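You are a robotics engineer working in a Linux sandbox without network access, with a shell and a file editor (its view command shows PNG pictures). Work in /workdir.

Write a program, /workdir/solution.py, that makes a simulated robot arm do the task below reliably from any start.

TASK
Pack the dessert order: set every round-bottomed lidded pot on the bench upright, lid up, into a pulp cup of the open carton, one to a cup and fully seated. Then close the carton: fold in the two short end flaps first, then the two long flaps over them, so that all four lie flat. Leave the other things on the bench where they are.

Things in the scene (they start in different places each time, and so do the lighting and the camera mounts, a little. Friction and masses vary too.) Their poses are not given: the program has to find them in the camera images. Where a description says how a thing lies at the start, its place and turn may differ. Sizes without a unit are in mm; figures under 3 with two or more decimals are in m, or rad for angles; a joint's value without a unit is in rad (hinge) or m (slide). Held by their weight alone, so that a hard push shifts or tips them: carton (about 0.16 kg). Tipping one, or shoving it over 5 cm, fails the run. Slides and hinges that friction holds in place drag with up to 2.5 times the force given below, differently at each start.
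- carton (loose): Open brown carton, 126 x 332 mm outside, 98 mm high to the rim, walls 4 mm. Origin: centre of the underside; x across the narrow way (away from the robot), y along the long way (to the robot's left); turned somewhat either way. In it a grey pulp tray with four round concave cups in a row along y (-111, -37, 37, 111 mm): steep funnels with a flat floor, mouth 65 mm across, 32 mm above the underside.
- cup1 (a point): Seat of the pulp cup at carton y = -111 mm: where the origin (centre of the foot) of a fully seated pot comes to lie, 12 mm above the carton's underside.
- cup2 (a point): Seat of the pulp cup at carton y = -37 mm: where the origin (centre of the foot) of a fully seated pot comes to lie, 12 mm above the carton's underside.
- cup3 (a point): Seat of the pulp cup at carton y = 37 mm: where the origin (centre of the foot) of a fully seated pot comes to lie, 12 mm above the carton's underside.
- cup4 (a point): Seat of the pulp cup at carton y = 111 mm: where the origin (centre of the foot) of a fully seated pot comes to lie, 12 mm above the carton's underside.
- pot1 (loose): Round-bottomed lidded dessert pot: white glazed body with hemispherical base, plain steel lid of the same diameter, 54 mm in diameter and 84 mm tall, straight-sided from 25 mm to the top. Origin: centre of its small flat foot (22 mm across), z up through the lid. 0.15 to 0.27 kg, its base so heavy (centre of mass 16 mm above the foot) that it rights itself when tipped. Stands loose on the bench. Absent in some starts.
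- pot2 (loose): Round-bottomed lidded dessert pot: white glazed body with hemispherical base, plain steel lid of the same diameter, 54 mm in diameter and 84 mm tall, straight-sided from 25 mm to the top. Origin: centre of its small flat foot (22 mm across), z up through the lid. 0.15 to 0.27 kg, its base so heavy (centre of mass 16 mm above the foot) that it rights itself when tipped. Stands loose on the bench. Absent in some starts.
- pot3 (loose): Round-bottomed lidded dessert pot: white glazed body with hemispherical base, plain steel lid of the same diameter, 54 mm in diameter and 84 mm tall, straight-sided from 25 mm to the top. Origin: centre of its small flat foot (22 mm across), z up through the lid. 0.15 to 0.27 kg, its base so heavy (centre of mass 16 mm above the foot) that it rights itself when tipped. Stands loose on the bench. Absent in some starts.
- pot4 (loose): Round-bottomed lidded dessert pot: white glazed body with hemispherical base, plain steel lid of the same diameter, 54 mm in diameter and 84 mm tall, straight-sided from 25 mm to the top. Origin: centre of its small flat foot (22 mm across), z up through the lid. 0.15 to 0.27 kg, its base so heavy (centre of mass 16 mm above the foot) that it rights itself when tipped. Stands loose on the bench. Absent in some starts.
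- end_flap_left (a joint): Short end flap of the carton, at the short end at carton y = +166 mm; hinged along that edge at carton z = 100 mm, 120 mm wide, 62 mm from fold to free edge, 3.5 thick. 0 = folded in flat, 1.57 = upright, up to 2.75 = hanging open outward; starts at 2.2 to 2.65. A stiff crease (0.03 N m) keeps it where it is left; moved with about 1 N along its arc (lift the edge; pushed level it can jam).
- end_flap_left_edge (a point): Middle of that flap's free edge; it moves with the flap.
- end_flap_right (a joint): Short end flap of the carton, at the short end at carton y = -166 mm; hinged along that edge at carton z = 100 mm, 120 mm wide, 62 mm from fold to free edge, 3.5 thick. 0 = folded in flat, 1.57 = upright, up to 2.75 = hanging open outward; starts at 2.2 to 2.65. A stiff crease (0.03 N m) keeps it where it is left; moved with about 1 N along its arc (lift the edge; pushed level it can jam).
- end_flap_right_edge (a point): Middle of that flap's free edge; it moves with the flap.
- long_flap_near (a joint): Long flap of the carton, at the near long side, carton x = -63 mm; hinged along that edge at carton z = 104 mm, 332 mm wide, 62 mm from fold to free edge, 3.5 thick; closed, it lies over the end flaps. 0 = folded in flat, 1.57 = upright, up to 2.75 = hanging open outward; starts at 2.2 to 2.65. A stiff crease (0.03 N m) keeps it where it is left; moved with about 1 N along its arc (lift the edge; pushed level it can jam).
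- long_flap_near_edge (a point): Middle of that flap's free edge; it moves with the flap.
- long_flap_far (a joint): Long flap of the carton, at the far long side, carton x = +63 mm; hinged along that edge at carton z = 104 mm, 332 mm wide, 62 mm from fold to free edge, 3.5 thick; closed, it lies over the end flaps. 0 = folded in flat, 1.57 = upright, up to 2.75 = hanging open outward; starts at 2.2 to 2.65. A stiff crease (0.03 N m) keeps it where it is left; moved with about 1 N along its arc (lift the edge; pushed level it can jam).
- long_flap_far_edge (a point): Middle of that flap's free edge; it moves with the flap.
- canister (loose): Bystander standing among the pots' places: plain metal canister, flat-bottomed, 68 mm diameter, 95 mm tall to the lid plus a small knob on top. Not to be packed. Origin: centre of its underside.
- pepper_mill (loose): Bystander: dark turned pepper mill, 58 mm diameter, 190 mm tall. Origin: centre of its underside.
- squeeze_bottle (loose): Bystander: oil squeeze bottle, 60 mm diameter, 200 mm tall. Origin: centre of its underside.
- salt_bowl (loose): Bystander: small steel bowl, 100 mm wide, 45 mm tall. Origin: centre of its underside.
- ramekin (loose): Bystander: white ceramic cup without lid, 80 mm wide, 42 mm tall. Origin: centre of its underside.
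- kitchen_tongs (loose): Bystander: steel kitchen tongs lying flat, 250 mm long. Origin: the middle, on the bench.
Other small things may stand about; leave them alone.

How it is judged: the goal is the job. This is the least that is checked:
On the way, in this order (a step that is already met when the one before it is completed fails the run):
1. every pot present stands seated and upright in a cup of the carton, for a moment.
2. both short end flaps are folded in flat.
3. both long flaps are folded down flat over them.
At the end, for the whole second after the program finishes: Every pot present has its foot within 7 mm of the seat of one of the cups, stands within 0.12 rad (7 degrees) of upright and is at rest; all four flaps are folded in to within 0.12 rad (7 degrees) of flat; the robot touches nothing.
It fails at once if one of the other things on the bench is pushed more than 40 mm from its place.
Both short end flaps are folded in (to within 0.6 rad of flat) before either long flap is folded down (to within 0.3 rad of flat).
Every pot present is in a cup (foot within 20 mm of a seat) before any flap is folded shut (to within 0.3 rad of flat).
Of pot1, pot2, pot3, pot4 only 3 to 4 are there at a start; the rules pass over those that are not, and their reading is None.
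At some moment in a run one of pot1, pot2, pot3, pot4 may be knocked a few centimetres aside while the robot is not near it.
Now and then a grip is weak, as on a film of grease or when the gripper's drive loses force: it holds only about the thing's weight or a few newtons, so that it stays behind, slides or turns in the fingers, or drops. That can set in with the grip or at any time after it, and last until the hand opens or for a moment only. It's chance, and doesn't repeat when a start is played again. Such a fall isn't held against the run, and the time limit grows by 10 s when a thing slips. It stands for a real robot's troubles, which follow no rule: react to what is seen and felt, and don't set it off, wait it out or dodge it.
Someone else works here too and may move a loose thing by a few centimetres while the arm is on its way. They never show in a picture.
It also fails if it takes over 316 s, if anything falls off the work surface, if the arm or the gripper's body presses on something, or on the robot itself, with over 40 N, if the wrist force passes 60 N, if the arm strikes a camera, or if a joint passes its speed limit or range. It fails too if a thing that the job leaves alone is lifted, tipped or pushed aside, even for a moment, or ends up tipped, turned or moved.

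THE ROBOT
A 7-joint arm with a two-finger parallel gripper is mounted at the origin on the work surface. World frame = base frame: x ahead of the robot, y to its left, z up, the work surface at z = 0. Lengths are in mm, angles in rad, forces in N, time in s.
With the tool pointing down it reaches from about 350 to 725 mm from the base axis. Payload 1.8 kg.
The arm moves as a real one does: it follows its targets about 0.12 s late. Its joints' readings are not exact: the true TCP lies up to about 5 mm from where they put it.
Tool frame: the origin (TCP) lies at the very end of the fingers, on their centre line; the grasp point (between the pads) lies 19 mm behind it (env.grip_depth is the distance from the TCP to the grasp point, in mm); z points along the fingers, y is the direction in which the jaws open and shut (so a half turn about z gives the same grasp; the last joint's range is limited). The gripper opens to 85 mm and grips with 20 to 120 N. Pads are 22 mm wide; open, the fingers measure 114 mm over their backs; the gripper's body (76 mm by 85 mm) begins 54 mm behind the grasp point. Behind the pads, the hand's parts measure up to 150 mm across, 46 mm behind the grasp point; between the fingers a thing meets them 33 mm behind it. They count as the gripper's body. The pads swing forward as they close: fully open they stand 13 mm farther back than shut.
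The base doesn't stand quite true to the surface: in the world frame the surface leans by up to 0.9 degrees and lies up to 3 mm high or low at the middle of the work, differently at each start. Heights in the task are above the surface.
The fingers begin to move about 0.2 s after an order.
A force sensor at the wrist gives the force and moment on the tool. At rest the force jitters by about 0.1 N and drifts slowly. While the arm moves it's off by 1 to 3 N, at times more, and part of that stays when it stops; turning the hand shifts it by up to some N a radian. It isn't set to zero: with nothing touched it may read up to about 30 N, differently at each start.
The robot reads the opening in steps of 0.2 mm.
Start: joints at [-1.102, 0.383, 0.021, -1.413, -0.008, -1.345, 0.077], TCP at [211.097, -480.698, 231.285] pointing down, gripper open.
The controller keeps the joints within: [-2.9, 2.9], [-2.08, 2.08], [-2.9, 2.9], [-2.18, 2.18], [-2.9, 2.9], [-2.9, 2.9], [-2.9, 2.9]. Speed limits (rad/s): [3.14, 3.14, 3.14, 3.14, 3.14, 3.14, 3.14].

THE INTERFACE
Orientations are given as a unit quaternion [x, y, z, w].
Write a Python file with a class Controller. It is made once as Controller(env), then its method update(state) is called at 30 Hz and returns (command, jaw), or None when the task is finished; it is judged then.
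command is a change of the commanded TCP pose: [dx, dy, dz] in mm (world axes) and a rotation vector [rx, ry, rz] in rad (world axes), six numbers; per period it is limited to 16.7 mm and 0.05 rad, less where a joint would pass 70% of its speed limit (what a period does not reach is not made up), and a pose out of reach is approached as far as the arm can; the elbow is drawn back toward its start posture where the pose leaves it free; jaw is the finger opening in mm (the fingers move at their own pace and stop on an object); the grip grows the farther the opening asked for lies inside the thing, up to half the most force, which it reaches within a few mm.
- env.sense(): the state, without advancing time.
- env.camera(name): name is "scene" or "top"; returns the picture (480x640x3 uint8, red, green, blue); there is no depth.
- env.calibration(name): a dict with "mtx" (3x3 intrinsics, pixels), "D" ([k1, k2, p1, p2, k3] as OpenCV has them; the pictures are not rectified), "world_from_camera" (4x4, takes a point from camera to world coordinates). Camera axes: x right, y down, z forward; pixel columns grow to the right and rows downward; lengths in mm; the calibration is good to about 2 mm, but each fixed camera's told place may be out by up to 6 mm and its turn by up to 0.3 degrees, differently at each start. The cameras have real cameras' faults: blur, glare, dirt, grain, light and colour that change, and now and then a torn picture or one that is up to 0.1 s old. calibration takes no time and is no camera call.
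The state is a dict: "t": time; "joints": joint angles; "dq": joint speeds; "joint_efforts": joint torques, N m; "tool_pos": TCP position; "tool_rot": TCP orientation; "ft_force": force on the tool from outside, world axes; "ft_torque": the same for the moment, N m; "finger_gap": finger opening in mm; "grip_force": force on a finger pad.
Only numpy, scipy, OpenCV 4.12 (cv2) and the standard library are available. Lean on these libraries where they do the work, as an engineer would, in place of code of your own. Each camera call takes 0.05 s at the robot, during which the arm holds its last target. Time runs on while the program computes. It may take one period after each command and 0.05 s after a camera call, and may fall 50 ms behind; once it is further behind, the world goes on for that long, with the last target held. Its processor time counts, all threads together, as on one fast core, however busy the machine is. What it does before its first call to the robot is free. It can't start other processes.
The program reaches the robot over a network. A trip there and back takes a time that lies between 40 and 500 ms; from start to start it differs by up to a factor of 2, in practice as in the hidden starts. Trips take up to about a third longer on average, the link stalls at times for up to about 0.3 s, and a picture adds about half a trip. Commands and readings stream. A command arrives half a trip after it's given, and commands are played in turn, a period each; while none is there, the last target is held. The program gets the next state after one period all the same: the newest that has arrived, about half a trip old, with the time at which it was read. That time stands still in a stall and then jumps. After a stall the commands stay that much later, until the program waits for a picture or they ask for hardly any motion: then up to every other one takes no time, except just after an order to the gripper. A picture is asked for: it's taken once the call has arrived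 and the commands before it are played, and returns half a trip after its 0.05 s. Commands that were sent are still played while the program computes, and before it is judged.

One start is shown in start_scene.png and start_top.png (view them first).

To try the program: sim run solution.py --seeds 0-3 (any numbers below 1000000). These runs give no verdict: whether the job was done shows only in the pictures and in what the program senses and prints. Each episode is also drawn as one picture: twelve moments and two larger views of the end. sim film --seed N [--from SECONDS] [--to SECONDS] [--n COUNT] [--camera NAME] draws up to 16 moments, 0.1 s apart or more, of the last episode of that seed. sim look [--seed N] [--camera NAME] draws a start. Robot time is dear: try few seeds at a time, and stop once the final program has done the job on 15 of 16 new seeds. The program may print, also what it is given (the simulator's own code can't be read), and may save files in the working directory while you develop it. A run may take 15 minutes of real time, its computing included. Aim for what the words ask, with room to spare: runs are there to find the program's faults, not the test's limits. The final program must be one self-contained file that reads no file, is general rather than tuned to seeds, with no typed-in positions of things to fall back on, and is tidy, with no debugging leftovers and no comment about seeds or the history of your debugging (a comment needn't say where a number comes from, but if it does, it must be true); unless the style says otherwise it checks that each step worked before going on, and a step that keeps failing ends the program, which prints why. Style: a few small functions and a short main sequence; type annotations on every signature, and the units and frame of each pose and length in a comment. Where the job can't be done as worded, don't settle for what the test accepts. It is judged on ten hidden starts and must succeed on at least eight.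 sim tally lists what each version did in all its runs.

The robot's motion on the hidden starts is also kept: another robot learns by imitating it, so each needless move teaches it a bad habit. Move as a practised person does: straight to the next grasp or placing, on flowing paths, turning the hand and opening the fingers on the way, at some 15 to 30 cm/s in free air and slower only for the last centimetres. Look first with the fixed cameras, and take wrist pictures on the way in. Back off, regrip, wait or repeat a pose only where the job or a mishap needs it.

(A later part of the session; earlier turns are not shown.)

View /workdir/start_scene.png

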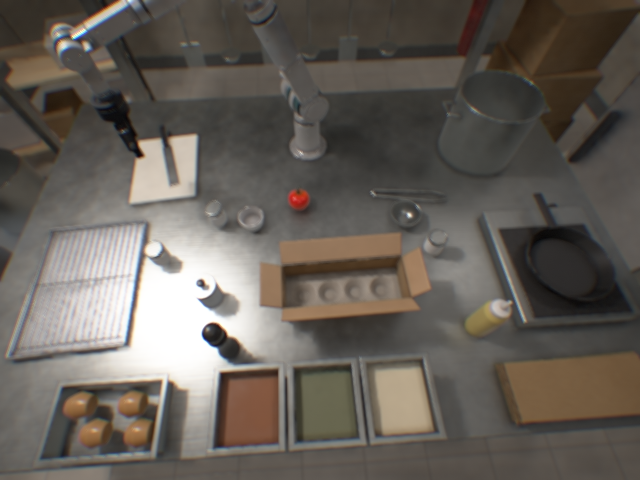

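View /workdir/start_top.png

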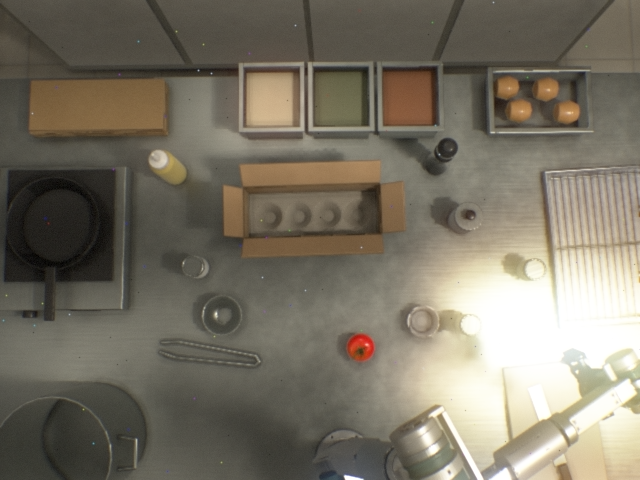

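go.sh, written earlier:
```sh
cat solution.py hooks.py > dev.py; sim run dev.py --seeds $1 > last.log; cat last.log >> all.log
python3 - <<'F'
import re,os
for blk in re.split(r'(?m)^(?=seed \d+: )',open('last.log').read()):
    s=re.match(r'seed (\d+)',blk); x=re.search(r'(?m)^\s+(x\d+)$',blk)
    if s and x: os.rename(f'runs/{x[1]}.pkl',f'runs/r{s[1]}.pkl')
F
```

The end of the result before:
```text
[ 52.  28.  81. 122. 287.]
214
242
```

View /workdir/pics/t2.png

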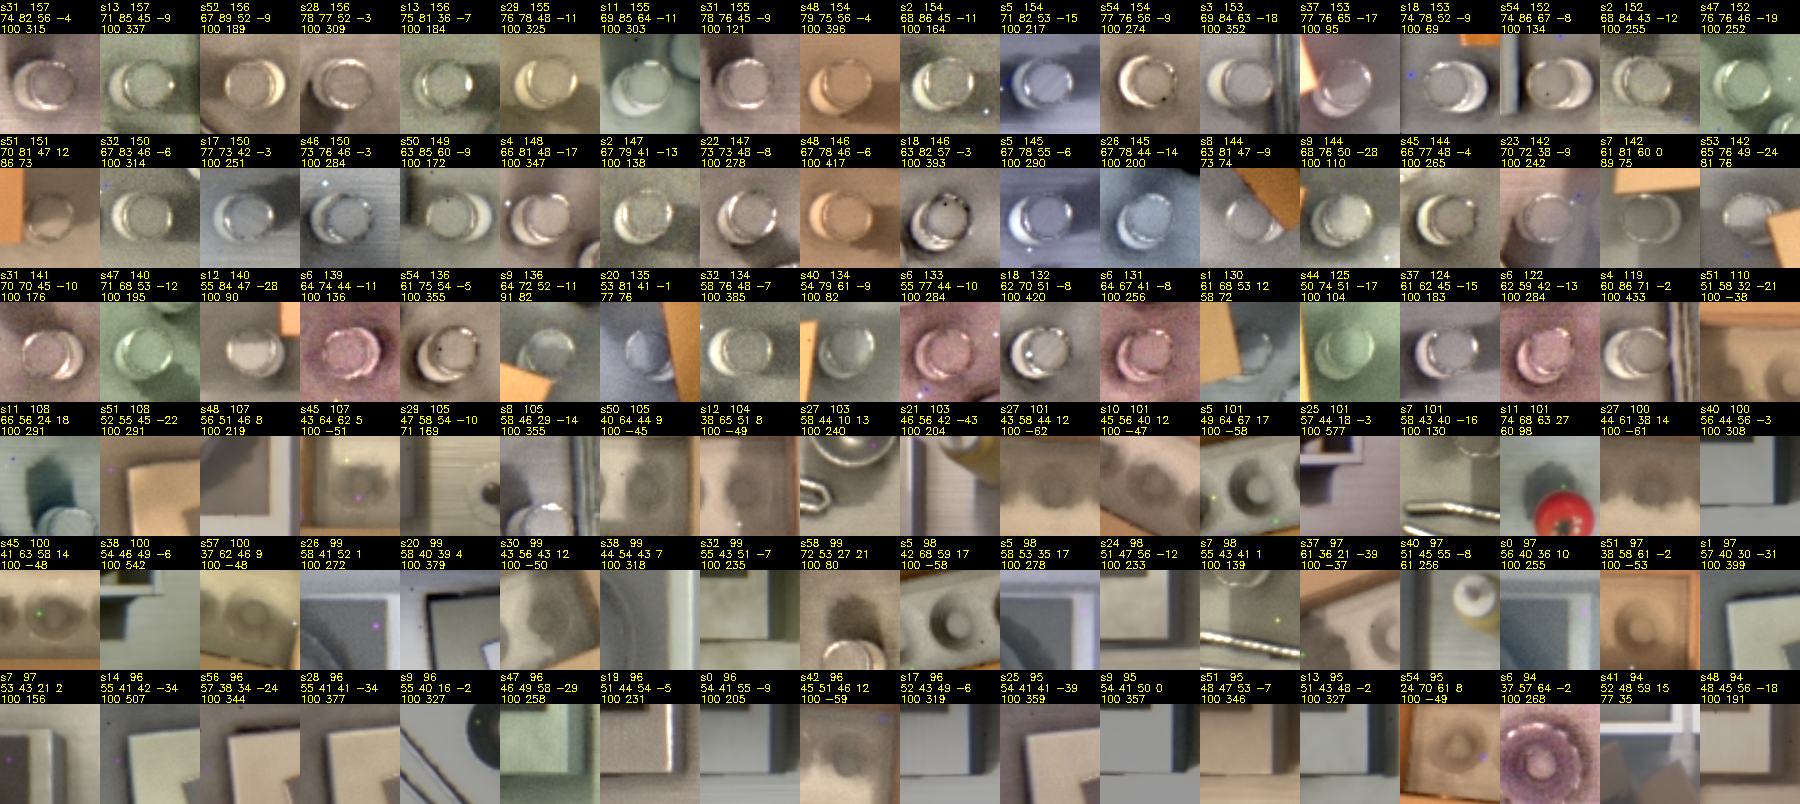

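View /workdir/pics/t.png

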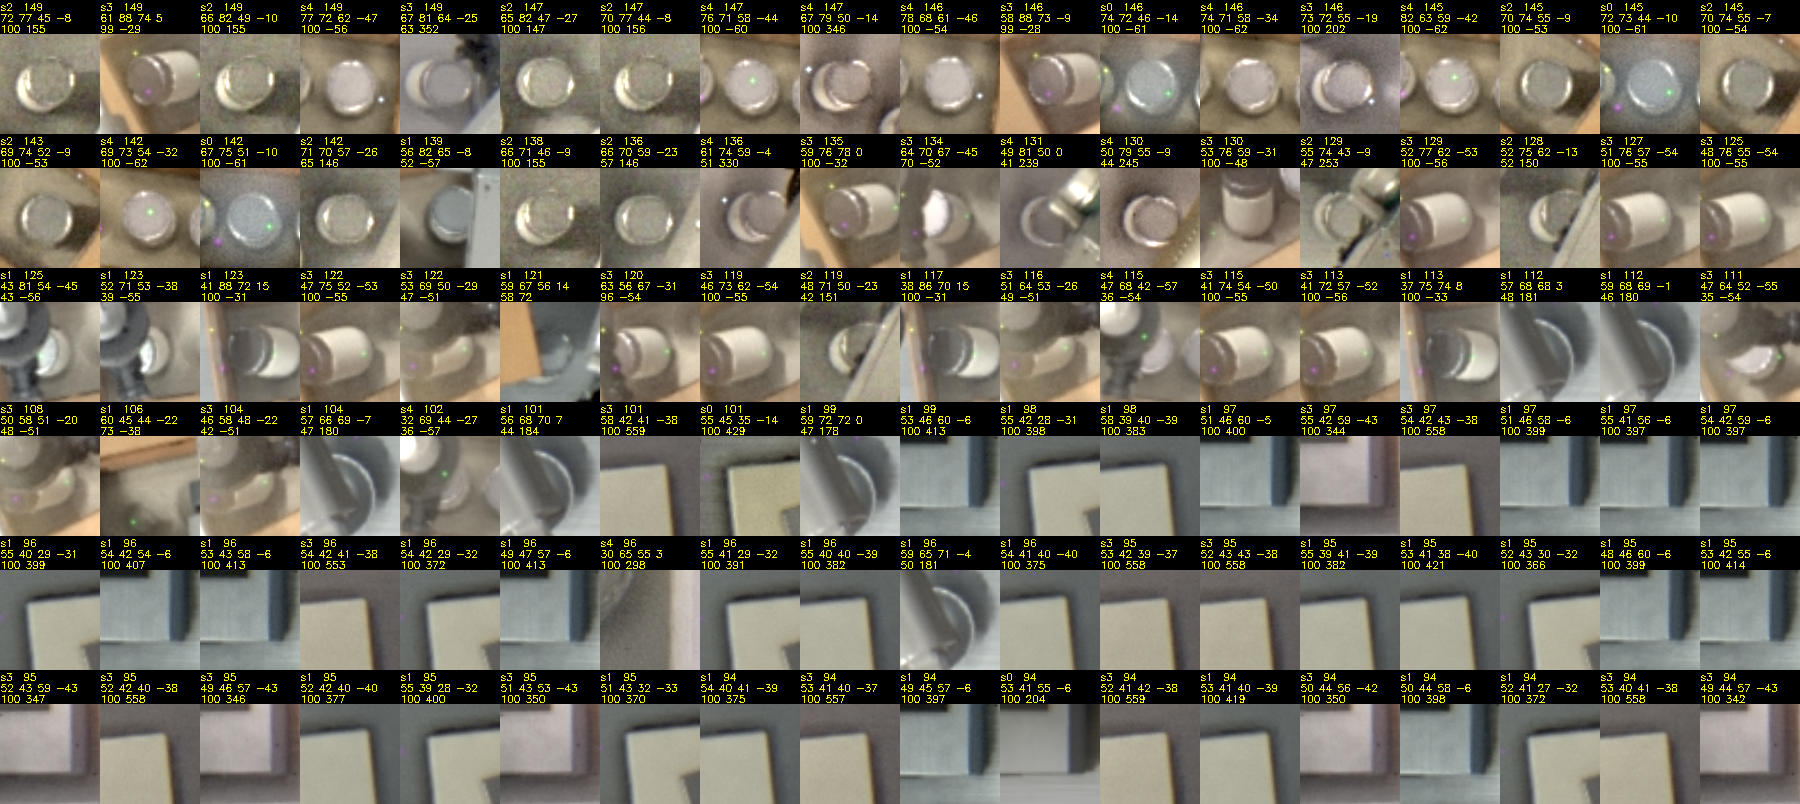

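```bash
cd /workdir && cat -n solution.py | sed -n 1,420p
```

```bash
cd /workdir && cat -n solution.py | sed -n 421,900p
```

```bash
cd /workdir && cat hooks.py go.sh t_cups.py t_log.py; ls; sim tally
```

```text
     1	"""Pack the lidded dessert pots into the carton's cups and fold the carton shut.
     2	
     3	Lengths are in mm, angles in rad, forces in N and times in s throughout. Frames:
     4	  base    the robot's own readings: x ahead, y left, z up.
     5	  bench   the base frame as the cameras see it, z = 0 on the bench. Everything is planned in it.
     6	  carton  origin under the carton's centre, x across, y along, z up.
     7	  tool    origin at the TCP, y the way the jaws open, z along the fingers.
     8	A "pose" is the TCP's [x, y, z, yaw, tilt] in the bench frame: the hand points down, leans by
     9	tilt about its jaw axis and is turned by yaw about the vertical (0: jaws open along y).
    10	"""
    11	from __future__ import annotations
    12	
    13	from dataclasses import dataclass, replace
    14	from typing import Any, Callable, Generator, Iterable, NamedTuple, Sequence
    15	
    16	import cv2
    17	import numpy as np
    18	from scipy import ndimage, optimize, spatial
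    19	from scipy.spatial.transform import Rotation
    20	
    21	cv2.setNumThreads(1)
    22	
    23	Array = np.ndarray
    24	Command = tuple[Array, float]
    25	Steps = Generator[Command, None, Any]
    26	
    27	PERIOD = 1 / 30
    28	UP = np.array([0.0, 0.0, 1.0])
    29	RISE = np.array([0.0, 0.0, 1.0, 0.0, 0.0])  # 1 mm straight up, as a change of pose
    30	ANGLES = np.linspace(0, 2 * np.pi, 48, endpoint=False)
    31	CIRCLE = np.column_stack([np.cos(ANGLES), np.sin(ANGLES), 0 * ANGLES])
    32	
    33	POT_RADIUS, POT_HEIGHT = 27.0, 84.0  # mm
    34	GRIP_HEIGHT = 54.0  # mm, TCP above the foot of a held pot
    35	SEATS = np.array([[0.0, y, 12.0] for y in (-111, -37, 37, 111)])  # mm, carton frame
    36	LEFT, RIGHT, NEAR, FAR = range(4)
    37	FLAP_NAMES = ("left end", "right end", "near long", "far long")
    38	FLAP_OUT = np.array([[0.0, 1, 0], [0, -1, 0], [-1, 0, 0], [1, 0, 0]])  # carton frame
    39	FLAP_ALONG = np.cross(UP, FLAP_OUT)
    40	FLAP_HINGE = np.array([[0.0, 166, 100], [0, -166, 100], [-63, 0, 104], [63, 0, 104]])  # mm, carton frame
    41	FLAP_HALF_WIDTH = np.array([60.0, 60, 166, 166])  # mm
    42	FLAP_LENGTH = 62.0  # mm
    43	
    44	SHOULDER = np.array([0.0, 0.0, 214.0])  # mm, base frame
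    45	UPPER_ARM, FOREARM, WRIST_TO_TCP = 441.0, 367.0, 309.0  # mm
    46	JAW_OPEN, JAW_GRIP, JAW_RELEASE = 82.0, 52.9, 66.0  # mm; a light grip yields before the wrist overloads
    47	FAST, MEDIUM, SLOW, TURN_RATE = 280.0, 160.0, 90.0, 1.3  # mm/s, mm/s, mm/s, rad/s
    48	TRIES = 4
    49	
    50	
    51	class Failure(Exception):
    52	    """A step kept failing, so the job cannot go on."""
    53	
    54	
    55	# ---------------------------------------------------------------- geometry
    56	
    57	def grid(low: Sequence[float], high: Sequence[float], step: float, z: float = 0.0) -> Array:
    58	    """Points [x, y, z] of a level grid, indexed by x and then by y."""
    59	    x, y = np.meshgrid(np.arange(low[0], high[0], step), np.arange(low[1], high[1], step), indexing="ij")
    60	    return np.dstack([x, y, np.full(x.shape, z)])
    61	
    62	
    63	def apart(a: Array, b: Array) -> Array:
    64	    """Level distance (mm) between points."""
    65	    return np.hypot(a[..., 0] - b[..., 0], a[..., 1] - b[..., 1])
    66	
    67	
    68	def attitude(pose: Array) -> Rotation:
    69	    """Rotation from the tool frame to the bench frame."""
    70	    return Rotation.from_euler("xyz", [np.pi, pose[4], pose[3]])
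    71	
    72	
    73	def cylinder(foot: Array, radius: float, height: float) -> Array:
    74	    """Corners of an upright cylinder (mm, in the frame of foot)."""
    75	    return np.concatenate([foot + CIRCLE[::3] * radius + z * UP for z in (0, height)])
    76	
    77	
    78	def hand_solids(gap: float) -> list[Array]:
    79	    """Convex parts of the gripper (mm, tool frame) at a finger opening of gap mm."""
    80	    def slab(profile: list[tuple[float, float]], half_depth: float) -> Array:
    81	        return np.array([(x, y, z) for y, z in profile for x in (-half_depth, half_depth)])
    82	
    83	    pad = gap / 2
    84	    swing = np.arcsin((pad - 5.7) / 57.5)
    85	    y, z = pad + 7.5, 57.5 * np.cos(swing) - 101.7  # pivot of the fingertip
    86	    ky, kz = 30.6 + 32 * np.cos(0.57 - swing), 32 * np.sin(0.57 - swing) - 107.7  # outer knuckle
    87	    finger = [slab([(pad, z), (pad, z + 44.5), (pad + 7, z + 44.5), (pad + 12, z + 10)], 11),
    88	              slab([(pad + 2, z), (pad + 10, z + 12), (y + 23, z - 4), (ky + 5, kz - 3), (ky - 3, kz - 5),
    89	                    (y + 12, z - 12)], 11),
    90	              slab([(30, -112), (30, -100), (ky, kz + 6), (ky, kz - 4)], 9),
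    91	              slab([(7, -98), (19, -106), (y + 4, z - 4), (y - 5, z + 2)], 17)]
    92	    palm = slab([(-40, -125), (40, -125), (-38, -100), (38, -100), (-18, -88), (18, -88)], 17)
    93	    return [cylinder(-172 * UP, 37, 50), palm] + finger + [part * [1, -1, 1] for part in finger]
    94	
    95	
    96	def arm_solids(pose: Array, gap: float) -> list[Array]:
    97	    """Convex parts that enclose the hand, wrist, forearm and elbow (mm, bench frame)."""
    98	    turn = attitude(pose)
    99	    wrist = pose[:3] - turn.apply(WRIST_TO_TCP * UP)
   100	    span = min(np.linalg.norm(wrist - SHOULDER), UPPER_ARM + FOREARM)
   101	    ahead = (wrist - SHOULDER) / span
   102	    left = np.cross(UP, ahead) / np.hypot(*ahead[:2])
   103	    along = (span ** 2 + UPPER_ARM ** 2 - FOREARM ** 2) / (2 * span)
   104	    elbow = SHOULDER + along * ahead + np.sqrt(max(UPPER_ARM ** 2 - along ** 2, 0)) * np.cross(ahead, left)
   105	    housing = wrist - 8 * np.cross(left, UP)
   106	    links = [(pose[:3] - turn.apply(196 * UP), 24, wrist, 24), (housing + 8 * left, 31, housing + 54 * left, 31),
   107	             (wrist + 40 * left, 18, elbow + 30 * left, 42), (elbow + 30 * left, 65, elbow + 90 * left, 65),
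   108	             (elbow + 60 * left, 55, SHOULDER + 40 * left, 55)]  # both ends, each with its radius
   109	    return [turn.apply(part) + pose[:3] for part in hand_solids(gap)] + [
   110	        np.r_[cylinder(a - ra * UP, ra, 2 * ra), cylinder(b - rb * UP, rb, 2 * rb)] for a, ra, b, rb in links]
   111	
   112	
   113	@dataclass(frozen=True)
   114	class Carton:
   115	    pos: Array  # mm, bench frame: centre of the underside
   116	    yaw: float  # rad about the vertical
   117	    angles: Array  # rad, per flap: 0 shut, pi / 2 upright
   118	
   119	    def axes(self) -> Array:
   120	        """The carton's axes as rows, in the bench frame."""
   121	        c, s = np.cos(self.yaw), np.sin(self.yaw)
   122	        return np.array([[c, s, 0], [-s, c, 0], [0, 0, 1]])
   123	
   124	    def to_bench(self, points: Array) -> Array:
   125	        return points @ self.axes() + self.pos
   126	
   127	    def outside_by(self, points: Array) -> Array:
   128	        """How far (mm) bench-frame points lie outside the walls; negative inside."""
   129	        return (abs((points - self.pos) @ self.axes()[:2].T) - [63, 166]).max(-1)
   130	
   131	    def faces(self) -> Array:
   132	        """Corners (mm, bench frame) of the four flaps, then of the four walls; hinge corners first."""
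   133	        swing = np.outer(np.sin(self.angles), UP) - np.cos(self.angles)[:, None] * FLAP_OUT
   134	        ends = np.concatenate([FLAP_HINGE + FLAP_LENGTH * swing, FLAP_HINGE * [1, 1, 0]])
   135	        hinges, half = np.tile(FLAP_HINGE, (2, 1)), np.tile(FLAP_ALONG * FLAP_HALF_WIDTH[:, None], (2, 1))
   136	        return self.to_bench(np.stack([hinges - half, hinges + half, ends + half, ends - half], axis=1))
   137	
   138	    def edges(self, count: int) -> Array:
   139	        """Points (mm, bench frame) spread along each side of each face: [face, side, count, 3]."""
   140	        faces, share = self.faces(), np.linspace(0.04, 0.96, count)[:, None]
   141	        return faces[:, :, None] * (1 - share) + np.roll(faces, -1, axis=1)[:, :, None] * share
   142	
   143	    def with_angle(self, flap: int, angle: float) -> Carton:
   144	        return replace(self, angles=np.where(np.arange(4) == flap, angle, self.angles))
   145	
   146	
   147	# ---------------------------------------------------------------- pictures
   148	
   149	def sample(image: Array, pixels: Array, method: int = cv2.INTER_LINEAR) -> Array:
   150	    """The image at a 2-D array of [column, row] positions."""
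   151	    return cv2.remap(image, np.asarray(pixels, np.float32), None, method, borderMode=cv2.BORDER_REPLICATE)
   152	
   153	
   154	def blur(image: Array, sigma: float) -> Array:
   155	    return cv2.GaussianBlur(image, (0, 0), sigma)
   156	
   157	
   158	def fill(outlines: Iterable[Array], shape: tuple[int, int] = (480, 640)) -> Array:
   159	    """A mask that is 1 inside the convex hull of each set of pixel positions."""
   160	    mask = np.zeros(shape, np.uint8)
   161	    for outline in outlines:
   162	        cv2.fillConvexPoly(mask, cv2.convexHull(np.round(outline * 16).astype(np.int32)), 1, shift=4)
   163	    return mask
   164	
   165	
   166	class Camera:
   167	    def __init__(self, name: str, calibration: dict[str, Array]) -> None:
   168	        self.name, self.mtx, self.dist = name, calibration["mtx"], calibration["D"]
   169	        self.rot = calibration["world_from_camera"][:3, :3]
   170	        self.pos = calibration["world_from_camera"][:3, 3].copy()  # mm, bench frame
   171	
   172	    def project(self, points: Array) -> Array:
   173	        """Pixel positions of bench-frame points (mm), in an array of any shape."""
   174	        local = (points - self.pos) @ self.rot
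   175	        xy = local[..., :2] / local[..., 2:]
   176	        r2 = xy[..., :1] ** 2 + xy[..., 1:] ** 2
   177	        return xy * (1 + r2 * (self.dist[0] + r2 * self.dist[1])) * self.mtx.diagonal()[:2] + self.mtx[:2, 2]
   178	
   179	    def slide(self, points: Array, z: float) -> Array:
   180	        """Bench-frame points (mm) moved along their lines of sight to height z."""
   181	        return self.pos + (points - self.pos) * (z - self.pos[2]) / (points[..., 2:] - self.pos[2])
   182	
   183	    def clear_of(self, solids: Iterable[Array], margin: int = 2) -> Array:
   184	        """A mask that is 1 more than margin pixels away from all the solids (mm, bench frame)."""
   185	        covered = cv2.dilate(fill(map(self.project, solids)), np.ones((2 * margin + 1,) * 2, np.uint8))
   186	        return 1 - covered.astype(np.float32)
   187	
   188	
   189	class View:
   190	    """One picture, with the mask of what the arm leaves in sight."""
   191	
   192	    def __init__(self, camera: Camera, rgb: Array, arm: list[Array]) -> None:
   193	        self.camera, self.rgb, self.clear = camera, rgb.astype(np.float32), camera.clear_of(arm)
   194	        gray = np.log(cv2.transform(self.rgb, np.full((1, 3), 1 / 3)) + 15)
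   195	        median = cv2.medianBlur(gray, 3)
   196	        self.gray = np.clip(gray, median - 0.08, median + 0.08)  # tames hot pixels
   197	        self.balanced = blur(self.rgb, 0.8) / np.median(self.rgb[::8, ::8], axis=(0, 1))
   198	        self.brown = self.balanced[..., 0] - self.balanced[..., 2]
   199	
   200	
   201	# ---------------------------------------------------------------- finding the carton
   202	
   203	def spot_carton(view: View) -> Carton:
   204	    """A rough pose of the open carton: the best match of its brown outline."""
   205	    places = grid((0, -750), (1100, 750), 6, 125)
   206	    brown = np.clip(sample(view.brown, view.camera.project(places)), 0, 0.3)
   207	    best = (-np.inf, None)
   208	    for yaw in np.arange(-0.9, 0.91, 0.075):
   209	        guess = Carton(np.zeros(3), yaw, np.full(4, 2.42))
   210	        x, y, _ = abs(grid((-240, -240), (241, 241), 6) @ guess.axes().T).transpose(2, 0, 1)
   211	        body, halo = (((x < 110 + m) & (y < 166 + m)) | ((x < 60 + m) & (y < 212 + m)) for m in (0, 25))
   212	        template = 2.0 * body - halo - ((x < 55) & (y < 155))
   213	        _, score, _, (j, i) = cv2.minMaxLoc(cv2.matchTemplate(brown, template.astype(np.float32), cv2.TM_CCORR))
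   214	        if score > best[0]:
   215	            best = (score, replace(guess, pos=places[i + 40, j + 40] * [1, 1, 0]))
   216	    return best[1]
   217	
   218	
   219	def match_outline(view: View, carton: Carton, reach: float) -> tuple[Array, Array, Array, int]:
   220	    """Pair points of the carton's outline with brown-to-grey edges up to reach pixels away.
   221	
   222	    Returns the points' indices, the edges' pixels and normals, and how many points were in sight.
   223	    """
   224	    pixels = view.camera.project(carton.edges(12))
   225	    normals = (np.gradient(pixels, axis=2)[..., ::-1] * [1, -1]).reshape(-1, 2)
   226	    normals /= np.linalg.norm(normals, axis=1, keepdims=True)
   227	    pixels = pixels.reshape(-1, 1, 2)
   228	    sides = pixels + normals[:, None] * [[-2.0], [2.0]]
   229	    inside = sample(fill(view.camera.project(carton.faces())), sides) > 0
   230	    visible = (inside[:, 0] != inside[:, 1]) & (sample(view.clear, sides).min(1) > 0.5)
   231	    normals *= np.where(inside[:, :1], 1, -1)
   232	    lines = pixels + normals[:, None] * np.arange(-reach - 1, reach + 1.01, 0.25)[:, None]
   233	    profile = sample(view.brown, lines)
   234	    drop = (profile[:, :-8] - profile[:, 8:]) * sample(view.clear, lines)[:, 4:-4]
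   235	    peak = drop.argmax(1)
   236	    found = np.flatnonzero(visible & (drop.max(1) > 0.07) & (peak > 0) & (peak < drop.shape[1] - 1))
   237	    return found, lines[found, peak[found] + 4], normals[found], int(visible.sum())
   238	
   239	
   240	def fit_carton(views: list[View], guess: Carton, reaches: Sequence[float],
   241	               slack: float = 0.01) -> tuple[Carton, Array, float]:
   242	    """Fit the carton's pose and flap angles to its outline, searching reaches pixels in turn.
   243	
   244	    The second view may be out of place by about slack mm. Returns the carton, the shift (mm, bench
   245	    frame) of the carton in that view, and the share of the outline that fits.
   246	    """
   247	    prior = np.r_[guess.pos[:2], guess.yaw, guess.angles, 0, 0, 0]
   248	    spread = np.r_[50, 50, 0.3, np.where(guess.angles > 0.3, 0.12, 1e-4), slack, slack, slack]
   249	
   250	    def model(x: Array, index: int) -> Carton:
   251	        return Carton(np.r_[x[:2], 0] + index * x[7:], x[2], x[3:7])
   252	
   253	    def misses(x: Array) -> Array:
   254	        return np.concatenate([((view.camera.project(model(x, i).edges(12).reshape(-1, 3)[found]) - edge) * normal).sum(1)
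   255	                               for i, (view, (found, edge, normal, _)) in enumerate(zip(views, matches))])
   256	
   257	    def residuals(x: Array) -> Array:
   258	        miss = misses(x)
   259	        return np.r_[0.5 * miss / (1 + (5 * miss / reach) ** 2) ** 0.25, (x - prior) / spread]
   260	
   261	    x = prior
   262	    for reach in reaches:
   263	        matches = [match_outline(view, model(x, i), reach) for i, view in enumerate(views)]
   264	        x = optimize.least_squares(residuals, x, x_scale=100 * spread, max_nfev=4).x
   265	    return model(x, 0), x[7:], (abs(misses(x)) < 1.2).sum() / max(sum(m[3] for m in matches), 1)
   266	
   267	
   268	def flap_is_out(views: list[View], carton: Carton, flap: int) -> bool:
   269	    """Whether there is still brown card where the carton's model has this open flap."""
   270	    face = carton.faces()[flap]
   271	    strip = np.linspace(0.25 * face[0] + 0.75 * face[3], 0.25 * face[1] + 0.75 * face[2], 24)[None, 2:-2]
   272	    box = [carton.faces()[4:].reshape(-1, 3)]
   273	    weights = [sample(v.clear * v.camera.clear_of(box), v.camera.project(strip)) for v in views]
   274	    brown = [sample(v.brown, v.camera.project(strip)) > 0.15 for v in views]
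   275	    return np.sum(np.multiply(weights, brown)) > 0.5 * np.sum(weights)
   276	
   277	
   278	# ---------------------------------------------------------------- finding the round things
   279	
   280	@dataclass(frozen=True)
   281	class Thing:
   282	    foot: Array  # mm, bench frame
   283	    radius: float = POT_RADIUS  # mm
   284	    height: float = POT_HEIGHT  # mm
   285	    views: tuple[View, ...] = ()  # the pictures in which it was last found
   286	
   287	    def solid(self) -> Array:
   288	        return cylinder(self.foot, self.radius, self.height)
   289	
   290	    def opening(self) -> float:
   291	        """How wide (mm) to open the jaws for it: less between the carton's walls."""
   292	        return JAW_OPEN if self.foot[2] == 0 else JAW_RELEASE + 8
   293	
   294	
   295	def find_bystanders(views: list[View]) -> list[Thing]:
   296	    """The tall things to keep clear of: the yellow bottle, the dark mill, the canister by its dark knob."""
   297	    def column(channel: Array) -> Array:
   298	        return blur(cv2.morphologyEx(blur(channel, 3), cv2.MORPH_TOPHAT, np.ones((41, 41), np.uint8)), 3)
   299	
   300	    def yellow(view: View) -> Array:
   301	        red, green, blue = cv2.split(np.log(view.balanced + 0.1))
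   302	        return column(np.maximum(green - blue - abs(red - green), 0))
   303	
   304	    def knob(view: View) -> Array:
   305	        gray = blur(view.gray, 1.5)
   306	        return cv2.erode(gray, cv2.circle(np.zeros((21, 21), np.uint8), (10, 10), 9, 1)) - gray
   307	
   308	    places = grid((200, -560), (830, 560), 3)
   309	    free, things = apart(places, SHOULDER) < 900, []
   310	    for sign, heights, radius, height in ((yellow, (25, 70, 115), 30, 200),
   311	                                          (lambda view: column(-view.gray), (25, 95, 165), 29, 190),
   312	                                          (knob, (108,), 34, 116)):
   313	        maps = [(view.camera, sign(view) * view.clear) for view in views]
   314	        levels = np.array([sample(m, camera.project(places + z * UP)) for camera, m in maps for z in heights])
   315	        score = (levels.mean(0) + levels.min(0)) * free
   316	        things.append(Thing(places[np.unravel_index(score.argmax(), score.shape)], radius, height))
   317	        free &= apart(places, things[-1].foot) > 55
   318	    return things
   319	
   320	
   321	class LidFinder:
   322	    """The top view redrawn on the plane of the pots' lids, with the direction of its fine lines."""
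   323	    LOW, HIGH, STEP = np.array([180.0, -620.0]), np.array([800.0, 580.0]), 1.5  # mm, bench frame
   324	
   325	    def __init__(self, view: View, hiding: list[Array]) -> None:
   326	        self.view, camera = view, view.camera
   327	        red = ndimage.maximum_filter(view.balanced[..., 0] > 1.6 * view.balanced[..., 1], 9)
   328	        self.seen = view.clear * camera.clear_of(hiding, 1) * ~red
   329	        pixels = camera.project(grid(self.LOW, self.HIGH, self.STEP, POT_HEIGHT))
   330	        gray, seen = blur(sample(view.gray, pixels, cv2.INTER_CUBIC), 1.2), sample(self.seen, pixels)
   331	        xx, yy, xy = (cv2.Sobel(gray, -1, *order) for order in ((0, 2), (2, 0), (1, 1)))
   332	        energy = xx * xx + yy * yy + 2 * xy * xy
   333	        gain = seen * (xx + yy) / (blur(energy, 1.7) + 4 * np.median(energy[::4, ::4]))
   334	        self.layers = cv2.merge([(xx - yy) * gain, 2 * xy * gain, seen, gray])
   335	
   336	    def rings(self) -> Array:
   337	        """Centres (mm, bench frame) of everything that looks a little like a lid's rim."""
   338	        x, y = np.mgrid[-20:21, -20:21] * self.STEP
   339	        ring, normal = np.exp(-0.5 * ((np.hypot(x, y) - 24.5) / 1.5) ** 2), np.arctan2(y, x)
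   340	        cos, sin, seen = (cv2.filter2D(self.layers[..., i], -1, ring * f / ring.sum())
   341	                          for i, f in enumerate((np.cos(2 * normal), np.sin(2 * normal), 1)))
   342	        score = (cos + sin) / np.sqrt(np.maximum(seen, 0.4)) * (seen > 0.4)
   343	        peaks = np.argwhere((score == cv2.dilate(score, np.ones((21, 21), np.uint8))) & (score > 0.25))
   344	        return np.column_stack([self.LOW + peaks * self.STEP, np.full(len(peaks), POT_HEIGHT)])
   345	
   346	    def centre(self, near: Array) -> tuple[Array, float]:
   347	        """The point near a ring (mm, bench frame) with a busy rim all round a plain middle, and that contrast."""
   348	        camera, reach, size = self.view.camera, 15, 50
   349	        pixels = camera.project(grid(near - size, near + size + 0.5, 1, POT_HEIGHT))
   350	        slope = np.hypot(*np.gradient(blur(sample(self.view.gray, pixels, cv2.INTER_CUBIC), 1)))
   351	        patch = cv2.merge([blur(np.log(slope + max(np.median(slope), 0.002)), 1), sample(self.seen, pixels)])
   352	        shifts = grid((-reach, -reach), (reach + 0.5, reach + 0.5), 1).reshape(-1, 3)
   353	        ways = CIRCLE[::2]
   354	        centres, spokes = np.float32(size + shifts[:, None, 1::-1]), np.float32(ways[:, 1::-1])
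   355	        inner, rim_a, rim_b, outer = (sample(patch, centres + radius * spokes) for radius in (16, 23, 26, 33))
   356	        off_body = 0.3 * (ways @ (camera.pos - near) < 0)
   357	        step = (rim_a + rim_b)[..., 0] / 2 - (1 - off_body) * inner[..., 0] - off_body * outer[..., 0]
   358	        seen = rim_b[..., 1] * inner[..., 1]
   359	        contrast = (np.tanh(step / 0.6) * seen).sum(1) / np.maximum(seen.sum(1), 0.6 * len(ways))
   360	        return near + shifts[contrast.argmax()], contrast.max()
   361	
   362	    def circles(self, centres: Array, radius: Array | float) -> Sequence[Array]:
   363	        """The layers along a circle round each centre (mm, bench frame)."""
   364	        return cv2.split(sample(self.layers, (((centres + radius * CIRCLE)[..., :2] - self.LOW) / self.STEP)[..., ::-1]))
   365	
   366	    def roundness(self, centre: Array, radius: float, reach: float) -> float:
   367	        """How fully (0 to 1) lines follow a circle of this radius (mm) within reach mm of centre (bench frame)."""
   368	        centres = centre + grid((-reach,) * 2, (reach + 1,) * 2, reach / 4).reshape(-1, 1, 3)
   369	        cos, sin, seen, _ = self.circles(centres, radius)
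   370	        line = ndimage.uniform_filter1d(cos * np.cos(2 * ANGLES) + sin * np.sin(2 * ANGLES), 3, axis=1)
   371	        return (np.minimum(2 * line, 1).mean(1) / np.maximum(seen.mean(1), 0.5) ** 0.75).max()
   372	
   373	    def score(self, lid: Array, contrast: float, on_bench: bool) -> float:
   374	        """How much a ring is like a lid, rather than a bowl (with a wider rim) or a shadow (dark within)."""
   375	        wider = max(self.roundness(lid, radius, 16) for radius in (38, 47)) * on_bench
   376	        _, _, seen, gray = self.circles(lid, np.arange(2, 46, 2)[:, None, None])
   377	        darkness = np.median(gray[16:]) - np.average(gray[:8], weights=seen[:8] + 1e-3)
   378	        return self.roundness(lid, 25, 3) + contrast - 5 * max(wider - 0.66, 0) - 3 * max(darkness - 0.13, 0)
   379	
   380	
   381	def find_pots(views: list[View], carton: Carton, bystanders: list[Thing]) -> list[Thing]:
   382	    """The pots in sight on the bench and in the carton, best match first. The first view is the top camera's."""
   383	    finder = LidFinder(views[0], list(carton.faces()[:4]) + [thing.solid() for thing in bystanders])
   384	    seated = views[0].camera.slide(carton.to_bench(SEATS) + POT_HEIGHT * UP, POT_HEIGHT)
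   385	    lids = [finder.centre(ring) for ring in np.r_[finder.rings(), seated]]
   386	    rated = [(finder.score(lid, contrast, carton.outside_by(lid) > 0), lid) for lid, contrast in lids]
   387	    pots: list[Thing] = []
   388	    for score, lid in sorted(rated, key=lambda item: -item[0]):
   389	        base = SEATS[0, 2] if carton.outside_by(lid) < 0 else 0.0
   390	        foot = np.r_[views[0].camera.slide(lid, POT_HEIGHT + base)[:2], base]
   391	        crowded = any(apart(foot, other.foot) < other.radius + 18 for other in pots + bystanders)
   392	        if score > 1.0 and not crowded and abs(carton.outside_by(foot)) > 23:
   393	            pots.append(Thing(foot, views=tuple(views)))
   394	    return pots[:len(SEATS)]
   395	
   396	
   397	def has_moved(pot: Thing, views: list[View], carton: Carton) -> bool:
   398	    """Whether a pot no longer matches the picture it was found in, judged in the view that shows most of it."""
   399	    options = []
   400	    for view in views:
   401	        before = next(v for v in pot.views if v.camera is view.camera)
   402	        outline = 1 - view.camera.clear_of([pot.solid()])
   403	        mask = outline * before.clear * view.clear * view.camera.clear_of(carton.faces())
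   404	        options.append((mask.sum() / outline.sum(), mask, before, view))
   405	    share, mask, before, view = max(options, key=lambda option: option[0])
   406	    if share < 0.3:
   407	        return False
   408	    pixels = view.camera.project(pot.foot + 45 * UP) + grid((-45, -45), (46, 46), 1)[..., :2]
   409	    old, new = (blur(p, 1) - blur(p, 3.5) for p in (sample(v.gray, pixels) for v in (before, view)))
   410	    match = cv2.matchTemplate(new, old[20:-20, 20:-20], cv2.TM_CCORR_NORMED, mask=sample(mask, pixels)[20:-20, 20:-20])
   411	    return match[19:22, 19:22].max() < max(0.4, np.nanmax(match) - 0.03)
   412	
   413	
   414	def hand_offset(view: View, pose: Array, gap: float) -> Array:
   415	    """Level shift (mm, bench frame) that puts the gripper's model onto its dark outline in the picture."""
   416	    zoom, half, reach = 3, 52, 7
   417	    middle, solids = pose[:3] - attitude(pose).apply(80 * UP), arm_solids(pose, gap)
   418	    corner = view.camera.project(middle) - half
   419	    hand, arm = (fill([(view.camera.project(part) - corner) * zoom for part in parts], (2 * half * zoom,) * 2)
   420	                 for parts in (solids[:-5], solids[-5:]))
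```

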